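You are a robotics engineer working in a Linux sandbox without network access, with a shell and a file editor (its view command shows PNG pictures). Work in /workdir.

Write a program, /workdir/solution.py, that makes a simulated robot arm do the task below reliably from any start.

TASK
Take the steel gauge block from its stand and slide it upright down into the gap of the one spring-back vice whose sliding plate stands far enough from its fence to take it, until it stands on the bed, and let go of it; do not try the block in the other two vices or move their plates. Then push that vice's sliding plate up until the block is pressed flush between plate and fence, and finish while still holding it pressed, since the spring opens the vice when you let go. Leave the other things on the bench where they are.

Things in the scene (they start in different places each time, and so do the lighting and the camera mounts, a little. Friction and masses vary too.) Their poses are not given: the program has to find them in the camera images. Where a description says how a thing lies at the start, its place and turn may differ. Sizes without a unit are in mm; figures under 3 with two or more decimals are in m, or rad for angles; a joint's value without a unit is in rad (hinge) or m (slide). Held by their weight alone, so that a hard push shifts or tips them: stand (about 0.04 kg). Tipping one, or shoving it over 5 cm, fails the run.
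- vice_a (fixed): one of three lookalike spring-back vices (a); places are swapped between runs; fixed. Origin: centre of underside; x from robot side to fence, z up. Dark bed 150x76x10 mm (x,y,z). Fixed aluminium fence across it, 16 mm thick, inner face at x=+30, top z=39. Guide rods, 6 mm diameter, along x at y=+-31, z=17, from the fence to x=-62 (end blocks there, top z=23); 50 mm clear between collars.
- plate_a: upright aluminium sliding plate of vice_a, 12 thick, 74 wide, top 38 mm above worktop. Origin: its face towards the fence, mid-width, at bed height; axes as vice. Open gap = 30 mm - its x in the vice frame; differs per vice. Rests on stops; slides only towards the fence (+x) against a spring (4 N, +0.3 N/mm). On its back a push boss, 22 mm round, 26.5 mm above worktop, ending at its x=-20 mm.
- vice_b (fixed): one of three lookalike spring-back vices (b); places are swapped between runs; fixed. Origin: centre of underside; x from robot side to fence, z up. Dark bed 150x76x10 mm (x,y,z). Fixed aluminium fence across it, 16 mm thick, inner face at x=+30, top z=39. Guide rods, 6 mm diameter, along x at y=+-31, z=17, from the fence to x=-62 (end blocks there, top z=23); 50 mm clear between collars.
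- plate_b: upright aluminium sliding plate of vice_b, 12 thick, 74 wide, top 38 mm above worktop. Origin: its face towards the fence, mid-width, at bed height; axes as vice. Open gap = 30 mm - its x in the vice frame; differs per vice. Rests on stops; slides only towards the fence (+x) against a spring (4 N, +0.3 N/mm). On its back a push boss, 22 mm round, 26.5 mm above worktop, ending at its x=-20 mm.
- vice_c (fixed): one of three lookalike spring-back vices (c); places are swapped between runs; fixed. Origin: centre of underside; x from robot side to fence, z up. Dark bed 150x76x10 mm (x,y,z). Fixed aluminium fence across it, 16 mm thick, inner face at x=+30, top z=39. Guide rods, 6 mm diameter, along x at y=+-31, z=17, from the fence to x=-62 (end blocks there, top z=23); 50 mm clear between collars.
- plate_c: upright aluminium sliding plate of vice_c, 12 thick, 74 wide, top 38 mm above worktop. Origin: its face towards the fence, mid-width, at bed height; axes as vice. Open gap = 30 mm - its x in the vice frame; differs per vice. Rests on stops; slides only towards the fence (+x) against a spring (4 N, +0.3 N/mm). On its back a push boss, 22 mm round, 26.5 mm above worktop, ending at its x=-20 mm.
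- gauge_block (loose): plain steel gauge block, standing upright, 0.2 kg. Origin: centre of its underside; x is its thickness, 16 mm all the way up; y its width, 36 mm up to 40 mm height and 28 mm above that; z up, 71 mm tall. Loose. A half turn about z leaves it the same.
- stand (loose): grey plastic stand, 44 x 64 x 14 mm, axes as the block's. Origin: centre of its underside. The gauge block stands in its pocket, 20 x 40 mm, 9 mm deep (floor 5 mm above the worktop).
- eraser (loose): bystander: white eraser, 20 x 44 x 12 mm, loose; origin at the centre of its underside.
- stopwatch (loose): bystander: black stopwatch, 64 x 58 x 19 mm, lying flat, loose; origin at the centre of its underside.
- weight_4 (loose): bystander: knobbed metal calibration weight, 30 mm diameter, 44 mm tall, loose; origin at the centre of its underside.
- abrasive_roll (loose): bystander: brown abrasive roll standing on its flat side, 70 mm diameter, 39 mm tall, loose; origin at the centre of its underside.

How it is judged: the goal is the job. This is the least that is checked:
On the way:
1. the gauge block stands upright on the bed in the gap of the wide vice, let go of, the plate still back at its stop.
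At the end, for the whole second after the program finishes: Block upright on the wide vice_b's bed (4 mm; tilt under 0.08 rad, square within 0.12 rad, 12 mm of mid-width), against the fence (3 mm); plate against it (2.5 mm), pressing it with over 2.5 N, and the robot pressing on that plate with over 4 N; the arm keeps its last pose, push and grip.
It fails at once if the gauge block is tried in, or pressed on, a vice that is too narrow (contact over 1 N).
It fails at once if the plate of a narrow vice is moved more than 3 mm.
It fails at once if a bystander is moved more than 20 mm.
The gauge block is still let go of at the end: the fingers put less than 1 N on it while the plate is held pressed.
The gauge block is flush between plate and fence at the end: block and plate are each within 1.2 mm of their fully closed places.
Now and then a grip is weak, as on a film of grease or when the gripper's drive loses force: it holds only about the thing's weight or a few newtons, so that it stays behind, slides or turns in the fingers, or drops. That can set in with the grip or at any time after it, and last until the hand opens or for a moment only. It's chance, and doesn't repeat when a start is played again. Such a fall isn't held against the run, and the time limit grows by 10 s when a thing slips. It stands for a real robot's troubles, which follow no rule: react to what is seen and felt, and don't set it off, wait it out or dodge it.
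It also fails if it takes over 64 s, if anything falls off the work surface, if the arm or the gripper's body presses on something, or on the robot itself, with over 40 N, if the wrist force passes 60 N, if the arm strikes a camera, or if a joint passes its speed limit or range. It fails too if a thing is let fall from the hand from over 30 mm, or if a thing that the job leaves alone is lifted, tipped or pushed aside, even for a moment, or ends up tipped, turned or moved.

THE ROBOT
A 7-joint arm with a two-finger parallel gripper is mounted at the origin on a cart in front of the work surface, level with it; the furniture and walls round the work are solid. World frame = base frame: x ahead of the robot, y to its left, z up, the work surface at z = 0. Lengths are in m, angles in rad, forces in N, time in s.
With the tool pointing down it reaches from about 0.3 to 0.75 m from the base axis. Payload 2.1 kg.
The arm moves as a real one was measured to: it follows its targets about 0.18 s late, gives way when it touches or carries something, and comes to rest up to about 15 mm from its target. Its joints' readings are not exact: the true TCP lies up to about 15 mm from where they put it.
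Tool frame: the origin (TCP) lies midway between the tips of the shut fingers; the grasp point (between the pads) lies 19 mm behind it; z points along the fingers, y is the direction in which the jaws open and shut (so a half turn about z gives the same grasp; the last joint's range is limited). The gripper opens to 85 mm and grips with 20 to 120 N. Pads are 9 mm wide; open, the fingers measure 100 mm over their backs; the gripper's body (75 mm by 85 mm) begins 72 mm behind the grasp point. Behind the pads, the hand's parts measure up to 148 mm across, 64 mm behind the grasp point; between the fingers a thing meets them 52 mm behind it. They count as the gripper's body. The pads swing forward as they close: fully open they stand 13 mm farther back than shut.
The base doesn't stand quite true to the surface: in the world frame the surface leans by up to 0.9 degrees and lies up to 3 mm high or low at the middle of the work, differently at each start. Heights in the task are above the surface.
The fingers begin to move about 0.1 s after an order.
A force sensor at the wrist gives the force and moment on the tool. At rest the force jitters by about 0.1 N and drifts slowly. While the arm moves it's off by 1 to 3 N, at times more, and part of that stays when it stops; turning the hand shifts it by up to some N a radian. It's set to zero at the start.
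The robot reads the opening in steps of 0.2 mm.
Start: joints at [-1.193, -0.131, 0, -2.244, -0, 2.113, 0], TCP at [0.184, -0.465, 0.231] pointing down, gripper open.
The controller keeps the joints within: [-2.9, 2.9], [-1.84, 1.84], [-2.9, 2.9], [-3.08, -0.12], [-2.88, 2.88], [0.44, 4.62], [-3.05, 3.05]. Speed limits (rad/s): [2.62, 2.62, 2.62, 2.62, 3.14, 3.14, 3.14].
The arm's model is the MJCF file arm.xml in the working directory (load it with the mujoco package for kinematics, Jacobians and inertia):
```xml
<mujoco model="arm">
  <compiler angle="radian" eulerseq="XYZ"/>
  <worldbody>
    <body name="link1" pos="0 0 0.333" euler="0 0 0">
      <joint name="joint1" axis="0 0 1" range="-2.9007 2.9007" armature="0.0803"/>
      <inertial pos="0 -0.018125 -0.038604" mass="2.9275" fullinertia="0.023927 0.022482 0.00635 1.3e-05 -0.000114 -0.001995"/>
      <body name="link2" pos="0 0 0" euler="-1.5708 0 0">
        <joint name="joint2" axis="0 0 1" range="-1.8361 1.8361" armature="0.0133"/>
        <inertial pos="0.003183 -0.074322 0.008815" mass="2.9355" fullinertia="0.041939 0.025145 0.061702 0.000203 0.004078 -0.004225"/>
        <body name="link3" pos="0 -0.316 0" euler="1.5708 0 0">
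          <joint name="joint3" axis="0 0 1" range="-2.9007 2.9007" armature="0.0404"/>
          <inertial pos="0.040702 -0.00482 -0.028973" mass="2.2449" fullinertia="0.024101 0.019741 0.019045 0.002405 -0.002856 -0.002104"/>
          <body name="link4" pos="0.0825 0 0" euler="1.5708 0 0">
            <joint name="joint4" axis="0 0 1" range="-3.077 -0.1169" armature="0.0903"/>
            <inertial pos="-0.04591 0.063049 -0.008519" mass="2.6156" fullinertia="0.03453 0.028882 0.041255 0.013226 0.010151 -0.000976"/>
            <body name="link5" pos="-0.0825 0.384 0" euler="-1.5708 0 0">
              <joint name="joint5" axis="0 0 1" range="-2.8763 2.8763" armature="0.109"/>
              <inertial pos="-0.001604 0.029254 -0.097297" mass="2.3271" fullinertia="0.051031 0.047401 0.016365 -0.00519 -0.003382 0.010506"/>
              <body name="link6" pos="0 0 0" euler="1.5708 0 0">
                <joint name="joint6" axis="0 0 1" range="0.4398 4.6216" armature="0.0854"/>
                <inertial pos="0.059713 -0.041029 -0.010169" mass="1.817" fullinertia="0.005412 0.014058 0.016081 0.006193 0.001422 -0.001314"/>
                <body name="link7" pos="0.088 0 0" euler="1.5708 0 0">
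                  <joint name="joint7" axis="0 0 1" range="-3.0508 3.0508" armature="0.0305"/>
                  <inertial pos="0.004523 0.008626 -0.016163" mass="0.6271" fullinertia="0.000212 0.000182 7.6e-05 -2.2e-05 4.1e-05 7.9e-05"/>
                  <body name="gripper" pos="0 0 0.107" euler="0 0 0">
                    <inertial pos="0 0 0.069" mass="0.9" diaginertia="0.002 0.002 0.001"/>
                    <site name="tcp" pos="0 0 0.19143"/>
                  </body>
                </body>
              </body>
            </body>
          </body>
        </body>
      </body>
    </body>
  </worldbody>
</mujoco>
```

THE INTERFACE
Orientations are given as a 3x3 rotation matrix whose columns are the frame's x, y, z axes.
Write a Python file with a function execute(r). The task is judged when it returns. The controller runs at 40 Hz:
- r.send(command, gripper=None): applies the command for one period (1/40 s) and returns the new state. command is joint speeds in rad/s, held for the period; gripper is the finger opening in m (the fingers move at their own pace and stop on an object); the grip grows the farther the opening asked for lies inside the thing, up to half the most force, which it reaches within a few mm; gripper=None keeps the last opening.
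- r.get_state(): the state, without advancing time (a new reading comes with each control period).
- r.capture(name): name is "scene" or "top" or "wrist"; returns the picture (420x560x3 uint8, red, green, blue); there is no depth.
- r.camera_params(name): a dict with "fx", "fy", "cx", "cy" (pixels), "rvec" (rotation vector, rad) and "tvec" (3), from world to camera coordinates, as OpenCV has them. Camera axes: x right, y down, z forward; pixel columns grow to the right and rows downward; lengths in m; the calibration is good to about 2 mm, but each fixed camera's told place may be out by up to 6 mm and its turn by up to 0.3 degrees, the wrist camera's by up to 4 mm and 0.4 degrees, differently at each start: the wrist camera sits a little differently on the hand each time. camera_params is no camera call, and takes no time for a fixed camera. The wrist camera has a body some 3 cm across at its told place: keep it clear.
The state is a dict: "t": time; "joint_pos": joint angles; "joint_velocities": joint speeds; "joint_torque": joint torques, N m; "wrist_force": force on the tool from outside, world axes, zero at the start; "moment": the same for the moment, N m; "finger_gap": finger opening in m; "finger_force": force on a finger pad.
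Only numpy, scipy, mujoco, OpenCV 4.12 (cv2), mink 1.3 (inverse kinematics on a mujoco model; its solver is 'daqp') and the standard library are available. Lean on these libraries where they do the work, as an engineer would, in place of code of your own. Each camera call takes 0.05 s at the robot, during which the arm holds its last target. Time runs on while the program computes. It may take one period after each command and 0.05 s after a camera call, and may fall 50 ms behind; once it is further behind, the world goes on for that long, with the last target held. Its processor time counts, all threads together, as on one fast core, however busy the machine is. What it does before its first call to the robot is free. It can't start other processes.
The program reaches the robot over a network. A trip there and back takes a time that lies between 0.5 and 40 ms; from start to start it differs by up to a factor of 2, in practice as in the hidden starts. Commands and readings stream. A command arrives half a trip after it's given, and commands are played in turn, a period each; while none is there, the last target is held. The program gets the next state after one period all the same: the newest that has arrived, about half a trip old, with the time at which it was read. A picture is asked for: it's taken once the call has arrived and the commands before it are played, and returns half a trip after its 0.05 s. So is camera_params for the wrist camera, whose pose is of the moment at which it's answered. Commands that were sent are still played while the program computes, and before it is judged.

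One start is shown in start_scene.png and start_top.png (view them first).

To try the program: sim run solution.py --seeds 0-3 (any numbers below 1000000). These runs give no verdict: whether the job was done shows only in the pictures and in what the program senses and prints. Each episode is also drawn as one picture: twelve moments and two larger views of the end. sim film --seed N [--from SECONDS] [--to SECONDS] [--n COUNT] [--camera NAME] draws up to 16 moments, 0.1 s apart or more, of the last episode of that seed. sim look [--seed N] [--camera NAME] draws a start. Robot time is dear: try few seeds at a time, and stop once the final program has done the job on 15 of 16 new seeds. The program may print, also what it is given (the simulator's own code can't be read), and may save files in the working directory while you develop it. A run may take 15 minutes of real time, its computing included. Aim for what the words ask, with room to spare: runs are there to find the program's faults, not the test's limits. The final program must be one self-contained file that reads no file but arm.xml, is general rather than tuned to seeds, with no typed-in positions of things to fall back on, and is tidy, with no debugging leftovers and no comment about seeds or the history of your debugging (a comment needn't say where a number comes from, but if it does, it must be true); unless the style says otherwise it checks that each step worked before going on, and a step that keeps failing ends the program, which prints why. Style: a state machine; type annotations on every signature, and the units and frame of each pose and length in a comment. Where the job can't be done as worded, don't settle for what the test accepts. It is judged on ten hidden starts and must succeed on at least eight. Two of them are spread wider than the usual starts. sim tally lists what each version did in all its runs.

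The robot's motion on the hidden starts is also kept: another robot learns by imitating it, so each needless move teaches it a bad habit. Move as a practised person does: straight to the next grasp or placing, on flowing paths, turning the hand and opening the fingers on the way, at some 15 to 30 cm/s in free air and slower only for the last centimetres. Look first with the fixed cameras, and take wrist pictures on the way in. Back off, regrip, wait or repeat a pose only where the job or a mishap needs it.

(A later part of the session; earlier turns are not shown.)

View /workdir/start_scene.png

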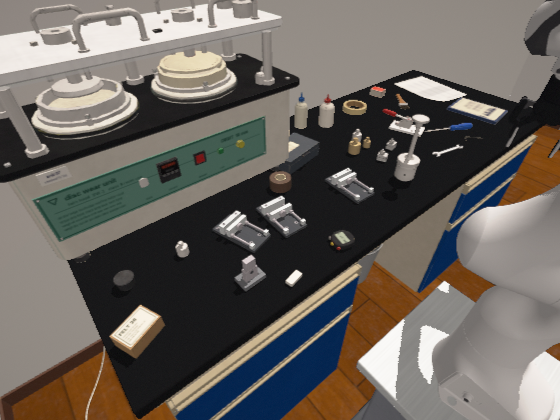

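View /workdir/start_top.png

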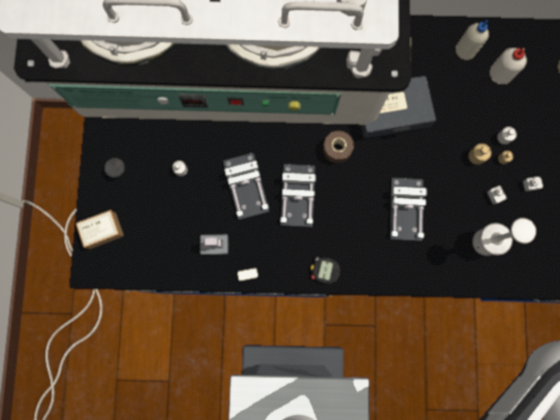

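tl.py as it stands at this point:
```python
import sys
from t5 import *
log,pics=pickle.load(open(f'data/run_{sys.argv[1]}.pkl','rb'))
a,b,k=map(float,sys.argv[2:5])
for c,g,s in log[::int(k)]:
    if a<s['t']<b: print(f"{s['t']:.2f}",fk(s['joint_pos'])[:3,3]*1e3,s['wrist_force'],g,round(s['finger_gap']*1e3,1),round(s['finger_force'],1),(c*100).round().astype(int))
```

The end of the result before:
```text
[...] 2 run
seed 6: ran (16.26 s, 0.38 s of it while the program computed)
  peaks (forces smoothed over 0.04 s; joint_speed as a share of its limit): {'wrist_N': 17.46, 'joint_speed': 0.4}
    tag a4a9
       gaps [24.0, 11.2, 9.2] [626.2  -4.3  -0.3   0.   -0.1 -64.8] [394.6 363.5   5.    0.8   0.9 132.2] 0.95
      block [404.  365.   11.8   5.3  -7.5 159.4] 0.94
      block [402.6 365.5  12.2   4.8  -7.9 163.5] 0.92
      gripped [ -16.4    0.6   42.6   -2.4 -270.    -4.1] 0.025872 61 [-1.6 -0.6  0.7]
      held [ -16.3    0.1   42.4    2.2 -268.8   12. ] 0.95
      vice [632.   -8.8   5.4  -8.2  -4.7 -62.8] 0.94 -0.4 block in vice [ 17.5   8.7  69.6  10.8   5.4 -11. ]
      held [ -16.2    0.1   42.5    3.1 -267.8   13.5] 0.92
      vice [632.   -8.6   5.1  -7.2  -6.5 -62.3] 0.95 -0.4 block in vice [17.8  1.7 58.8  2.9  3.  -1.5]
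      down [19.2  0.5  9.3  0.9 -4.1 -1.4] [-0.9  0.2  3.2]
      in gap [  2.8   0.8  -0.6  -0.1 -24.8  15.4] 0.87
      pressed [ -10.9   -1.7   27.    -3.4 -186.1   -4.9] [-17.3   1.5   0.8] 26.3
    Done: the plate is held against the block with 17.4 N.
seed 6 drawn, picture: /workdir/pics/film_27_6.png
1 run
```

```bash
cd /workdir; python -c "
import cv2,numpy as np
cv2.imwrite('m.png',np.vstack([cv2.imread(f'data/fit_{t}.png') for t in('9d4d','187c')]))"; python tl.py 9d4d 0 20 6 | cut -c1-140
```

View /workdir/m.png

View /workdir/pics/film_26_24.png

```text
0.47 [ 184.6 -465.1  232.1] [-0.1 -0.  -0.1] 0.056 85.4 0.0 [ 0  0  0 -1  0  0  0]
0.62 [ 184.7 -465.   232.1] [-0.4 -0.7 -0. ] 0.056 75.7 0.0 [ 11 -38   2 -43  19  13   4]
0.78 [ 187.7 -458.8  230.5] [-0.7 -1.3 -0.5] 0.056 56.1 0.0 [ 34 -68  -1 -77   1  24  21]
0.93 [ 197.  -437.7  228.3] [-1.5 -2.1 -0.4] 0.056 56.0 0.0 [ 50 -63  -5 -73   3  20  32]
1.07 [ 211.2 -401.8  225.7] [-0.9  0.1 -1. ] 0.056 56.0 0.0 [ 57 -55   0 -60   0  14  41]
1.23 [ 226.8 -360.9  221. ] [-0.1  1.  -0.7] 0.056 56.0 0.0 [ 69 -52   0 -52 -26   8  60]
1.38 [ 244.3 -319.   215. ] [-2.6 -1.2 -2.8] 0.056 56.0 0.0 [ 71 -47   1 -43  -7   5  62]
1.52 [ 261.2 -277.8  209.5] [-0.7 -0.1 -1. ] 0.056 56.0 0.0 [ 79 -35   1 -33 -10   5  71]
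1.68 [ 276.2 -238.4  204.9] [-2.4  0.6 -0.8] 0.056 56.0 0.0 [ 87 -19   1 -23 -11   7  81]
1.82 [ 291.8 -198.8  200.2] [ 0.7 -0.9 -0.1] 0.056 56.0 0.0 [ 91  -3   1 -12 -15   9  87]
1.98 [ 307.8 -158.7  195.3] [-1.3 -0.9 -0.1] 0.056 56.0 0.0 [ 92  16   0   1 -19  13  90]
2.12 [ 323.7 -118.8  190.9] [-1.1 -0.5  0.5] 0.056 56.0 0.0 [ 90  57  -4  35 -22  10  89]
2.27 [339.3 -78.9 187.8] [-0.9 -1.   1.4] 0.056 56.0 0.0 [ 88  50 -14  26 -24  16  82]
2.42 [354.8 -39.5 182.5] [-1.1 -0.4  1.6] 0.056 56.0 0.0 [ 76  55   0  35 -25  13  80]
2.58 [371.4  -0.8 177.8] [-0.4  1.6  2.5] 0.056 56.0 0.0 [ 69  60   0  40 -24  12  73]
2.73 [388.5  39.1 173.2] [2.1 2.4 0.4] 0.056 56.0 0.0 [ 61  64  -1  50 -22   7  62]
2.88 [404.7  79.9 168. ] [-0.9 -0.6 -1.3] 0.056 56.0 0.0 [ 54  66  -1  59 -20   0  52]
3.02 [421.  120.2 163.2] [ 0.8 -0.6  0.8] 0.056 56.0 0.0 [ 49  66   1  73 -16 -23  43]
3.17 [437.9 160.9 158.8] [ 0.7 -0.9  0.2] 0.056 56.0 0.0 [ 42  67   0  72 -12 -14  33]
3.33 [454.3 201.9 154.3] [-0.1  0.8  1.7] 0.056 56.0 0.0 [ 36  68   0  80 -10 -16  24]
3.48 [470.  242.2 149.2] [-1.2 -2.5 -0.1] 0.056 56.0 0.0 [ 30  63   0  81  -6 -21  14]
3.62 [485.7 281.6 144.3] [-0.3 -0.5 -1.5] 0.056 56.0 0.0 [13 28  2 33 -3 -5  5]
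3.77 [497.3 311.8 138.9] [ 0.7  1.9 -0.6] 0.056 56.0 0.0 [ -1  14   1 -19 -11  46  14]
3.98 [501.2 325.1 120. ] [-1.   0.8 -1.3] 0.056 56.0 0.0 [-10  -9  10 -28 -15  27  17]
4.12 [504.  326.2 110.4] [-0.1 -0.1 -0.1] 0.056 56.0 0.0 [ -1  12  -3 -15 -72  21  62]
4.28 [508.4 320.8 106. ] [-0.6  1.2  0.1] 0.056 56.0 0.0 [-14  15  10   4 -43  15  37]
4.42 [514.9 313.7  97.8] [ 0.5 -0.7 -0.7] 0.056 56.0 0.0 [-2 16  0  2  5 12 -5]
4.62 [517.6 311.8  83.3] [-1.4  0.6 -0. ] 0.056 56.0 0.0 [  4  18   0  13 -10   4  13]
4.78 [516.7 312.6  75.4] [-0.4 -0.3  0.5] 0.056 56.0 0.0 [ 0 13 -4  2 -7 10  8]
4.92 [516.4 313.7  68.6] [-0.1 -0.6  0.1] 0.056 56.0 0.0 [-3  4  5  0 -3  3  4]
5.08 [515.7 314.3  61.8] [-0.3  0.   0.1] 0.056 56.0 0.0 [ 0  1  0  1  0 -1 -1]
5.22 [515.4 314.5  58.7] [-0.6  0.1 -0.7] 0.016 56.0 0.0 [ 0  3 -1  2 -1  1  1]
5.38 [516.1 314.8  58.8] [ 0.  -0.2 -0.2] 0.016 46.3 0.0 [0 0 0 0 0 0 0]
5.53 [516.9 315.1  59.4] [-0.5  0.7 -0.8] 0.016 25.9 61.0 [0 0 0 0 0 0 0]
5.67 [517.4 315.4  59.3] [-0.3  0.1  0.8] 0.016 25.9 61.2 [  0 -22   0  -6  33 -19 -39]
5.83 [517.5 315.4  59.5] [-0.1  0.2 -2.5] 0.016 25.9 61.0 [ 12 -38  -8 -24  13 -12 -14]
5.97 [518.5 314.9  65. ] [-0.8 -0.8 -2.2] 0.016 25.9 61.0 [  3 -14   1  20  23 -34 -30]
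6.12 [519.2 313.5  82.2] [-0.3 -1.5 -2.4] 0.016 25.9 61.0 [ 10 -13  -8   8  13 -22 -16]
6.28 [519.4 313.4 103.8] [ 0.3  0.5 -1.2] 0.016 25.9 60.9 [-32 -27   7 -35  -1  21 -27]
6.42 [521.9 310.2 117.7] [-0.4  0.7 -0.5] 0.016 25.9 61.0 [-50 -35   7 -44 -29  45 -65]
6.58 [529.6 292.1 121.3] [ 1.8  1.7 -2.2] 0.016 25.9 60.9 [-61 -10   4 -27 -11  54 -99]
6.72 [546.4 259.  121.3] [-1.5  0.2 -2.2] 0.016 25.9 60.9 [ -63   -2    4  -10   32   41 -118]
6.88 [567.5 218.3 120.3] [ 0.5 -1.8 -3.1] 0.016 25.9 60.9 [ -63    4    7   -4   22   38 -119]
7.03 [588.6 177.5 120.5] [-0.2  3.2  0.3] 0.016 25.9 60.9 [ -57   23    2   14   38   33 -132]
7.17 [606.9 139.6 121.6] [ 2.7 -3.  -2.7] 0.016 25.9 60.9 [ -53   29    1   31   53   22 -146]
7.33 [624.1 102.5 121.2] [-0.   0.9 -4.6] 0.016 25.9 60.9 [ -48   27    1   34   69   10 -157]
7.47 [643.6  64.1 120.5] [-0.6 -2.  -2. ] 0.016 25.9 60.9 [ -20   13   -4   20   54    0 -106]
7.62 [660.9  32.  120.6] [ 0.1 -2.  -0.1] 0.016 25.9 60.9 [  7  -2 -16   7  14 -17 -19]
7.78 [669.9  15.8 121. ] [-0.  -1.1 -2.5] 0.016 25.9 60.9 [  9  -1 -12  -3  -5   1  17]
8.07 [672.5  13.  122.2] [ 0.  -0.5 -1.9] 0.016 25.9 60.9 [-18 -25  10 -47 -26  36   1]
8.22 [671.9  12.6 121.5] [ 0.8 -0.6 -1.9] 0.016 25.9 60.9 [ -2   8   1  -8 -14  26  28]
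8.37 [669.5  12.  117.1] [-0.1 -0.5 -2.6] 0.016 25.9 61.0 [-3 15  1  8 -8  8  3]
8.52 [668.1  10.8 111.4] [-0.5 -0.4 -1.8] 0.016 25.9 61.0 [-1  7 -1 -2 -4 10  6]
8.82 [668.7   9.6 101.1] [ 0.7 -1.  -2. ] 0.016 25.9 61.0 [ 4 11 -5  0 -7 12  9]
8.97 [669.1   9.8  99.7] [-0.1 -0.2 -1.8] 0.016 25.9 61.0 [-2 12  0  5 -5  7  5]
9.12 [669.3  10.1  95.2] [ 0.2  0.5 -1.9] 0.016 25.9 61.0 [ 0 21  0 18 -6  4  6]
9.27 [669.1  10.3  87.1] [ 0.5 -1.2 -2.4] 0.016 25.9 61.0 [-1  7  0  1 -6  8  5]
9.42 [669.   10.2  78.8] [-0.5 -0.1 -1.6] 0.016 25.9 61.0 [-1  7  0  1 -6  7  6]
9.57 [669.    9.9  72.9] [ 0.2 -0.7 -1.9] 0.016 25.9 61.0 [-3  6  3  1 -4  4  4]
9.72 [668.9   9.7  68.9] [-0.3 -1.4 -1.3] 0.016 25.9 61.0 [-3  7  3  2 -4  5  3]
9.87 [668.7   9.5  65.3] [ 0.5 -0.3 -2.5] 0.016 25.9 61.0 [ 0  7  0  3 -3  4  3]
10.02 [669.2   9.6  62.3] [ 0.6 -0.2 -1.2] 0.016 25.9 61.0 [ 0  5 -1  3 -3  0  3]
10.17 [670.5   9.5  62.3] [-0.1 -0.5 -1. ] 0.046 28.2 0.9 [  1 -37   2 -27  41 -23 -47]
10.37 [670.9   9.3  63.9] [-0.2 -0.6  0.1] 0.046 45.9 0.0 [ 11 -20  -8  -8   4  -9  -1]
10.52 [669.6   8.9  63.1] [ 0.1 -0.9 -0.3] 0.046 45.9 0.0 [  2 -15   2 -12  25 -17 -21]
10.67 [667.1   8.4  64.2] [-0.1 -0.4 -0.5] 0.046 45.9 0.0 [  6 -19   1 -19  40 -31 -35]
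10.82 [656.9   9.8  64.1] [ 2.  -0.4 -0.3] 0.046 45.9 0.0 [ 14 -14 -11 -12  29 -31 -21]
10.97 [640.1  13.3  62.6] [ 0.9  0.1 -0.3] 0.046 45.9 0.0 [  3   1  -2   1   9 -13  -6]
11.12 [627.7  16.3  61.9] [-1.  -0.6  1.2] 0.046 45.9 0.0 [-1 32 -1  8 -4 33  4]
11.27 [622.8  16.7  57.9] [-1.2 -0.8 -0.6] 0.0 40.1 0.0 [ -7  38   8  20 -36  21  42]
11.42 [620.8  17.1  47.8] [-0.4  0.3 -1.3] 0.0 17.6 0.0 [-3  7  2 -1 -5 11  4]
11.57 [621.2  18.1  36.5] [ 0.1 -0.4 -0.2] 0.0 0.0 0.0 [-3  0  3 -1 -3 -1  3]
11.72 [620.7  18.5  30.2] [ 0.1 -0.5 -0.2] 0.0 0.0 0.0 [ -1   5  -2  14  17 -20 -30]
11.87 [620.7  18.3  29.7] [ 0.3 -0.7 -0.5] 0.0 0.0 0.0 [ 1  5 -1  9 12 -5 -6]
12.02 [623.3  16.8  31.8] [-0.3 -1.  -0.5] 0.0 0.0 0.0 [ 0 10  1 13  1 -5 -3]
12.17 [626.2  15.8  33. ] [-0.3 -1.   0. ] 0.0 0.0 0.0 [-1  8  0 10  1 -2 -3]
12.32 [628.8  15.6  31.8] [-3.4  0.6  3.5] 0.0 -0.0 1.9 [-1  2  0  5  1  0 -3]
12.47 [629.   15.4  31.7] [-4.2  0.7  1.8] 0.0 0.0 2.0 [ 0  2 -2  5  1  3  0]
12.62 [630.5  15.2  31.8] [-4.6  0.2  1.6] 0.0 -0.0 2.2 [ 1  2 -1  5  0 -1 -1]
12.77 [632.2  14.9  31.8] [-4.7 -0.4  1. ] 0.0 -0.0 2.5 [ 0  3 -1  6  0 -1 -1]
12.92 [634.   14.6  31.9] [-5.8  0.7  0.5] 0.0 0.0 2.9 [ 0  1  0  5  0  0 -1]
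13.07 [635.5  14.3  32. ] [-6.2  0.4  0.2] 0.0 0.0 3.1 [-1  2  0  5  0  0 -1]
13.22 [636.8  14.   32. ] [-8.7  1.4  2.1] 0.0 0.0 4.5 [-1  2  0  5  0  0 -1]
13.37 [636.9  13.9  32.1] [-9.2  3.   0.5] 0.0 -0.0 4.9 [0 2 0 5 0 2 0]
13.52 [637.   13.8  32.2] [-10.4   3.2   0.5] 0.0 -0.0 5.5 [ 0  2 -1  5  0  1  0]
13.67 [637.1  13.7  32.3] [-11.9   3.5   0.3] 0.0 -0.0 6.2 [ 0  2 -1  4  0  2  0]
13.82 [637.2  13.7  32.3] [-13.2   3.6   0.6] 0.0 -0.0 6.9 [-1  2 -1  4  0  2  0]
13.97 [637.3  13.7  32.4] [-14.7   4.3   0.5] 0.0 -0.0 7.5 [-1  2 -1  5  0  2 -1]
14.12 [637.3  13.7  32.4] [-15.8   4.5   0.5] 0.0 -0.0 8.2 [ 0  2 -1  5  0  1  0]
14.27 [637.3  13.7  32.4] [-16.3   4.8   0.4] 0.0 -0.0 8.5 [ 0  0  0 -1  0  1  0]
14.42 [637.4  13.6  32.5] [-16.4   4.7   0.5] 0.0 -0.0 8.5 [0 0 0 0 0 0 0]
```

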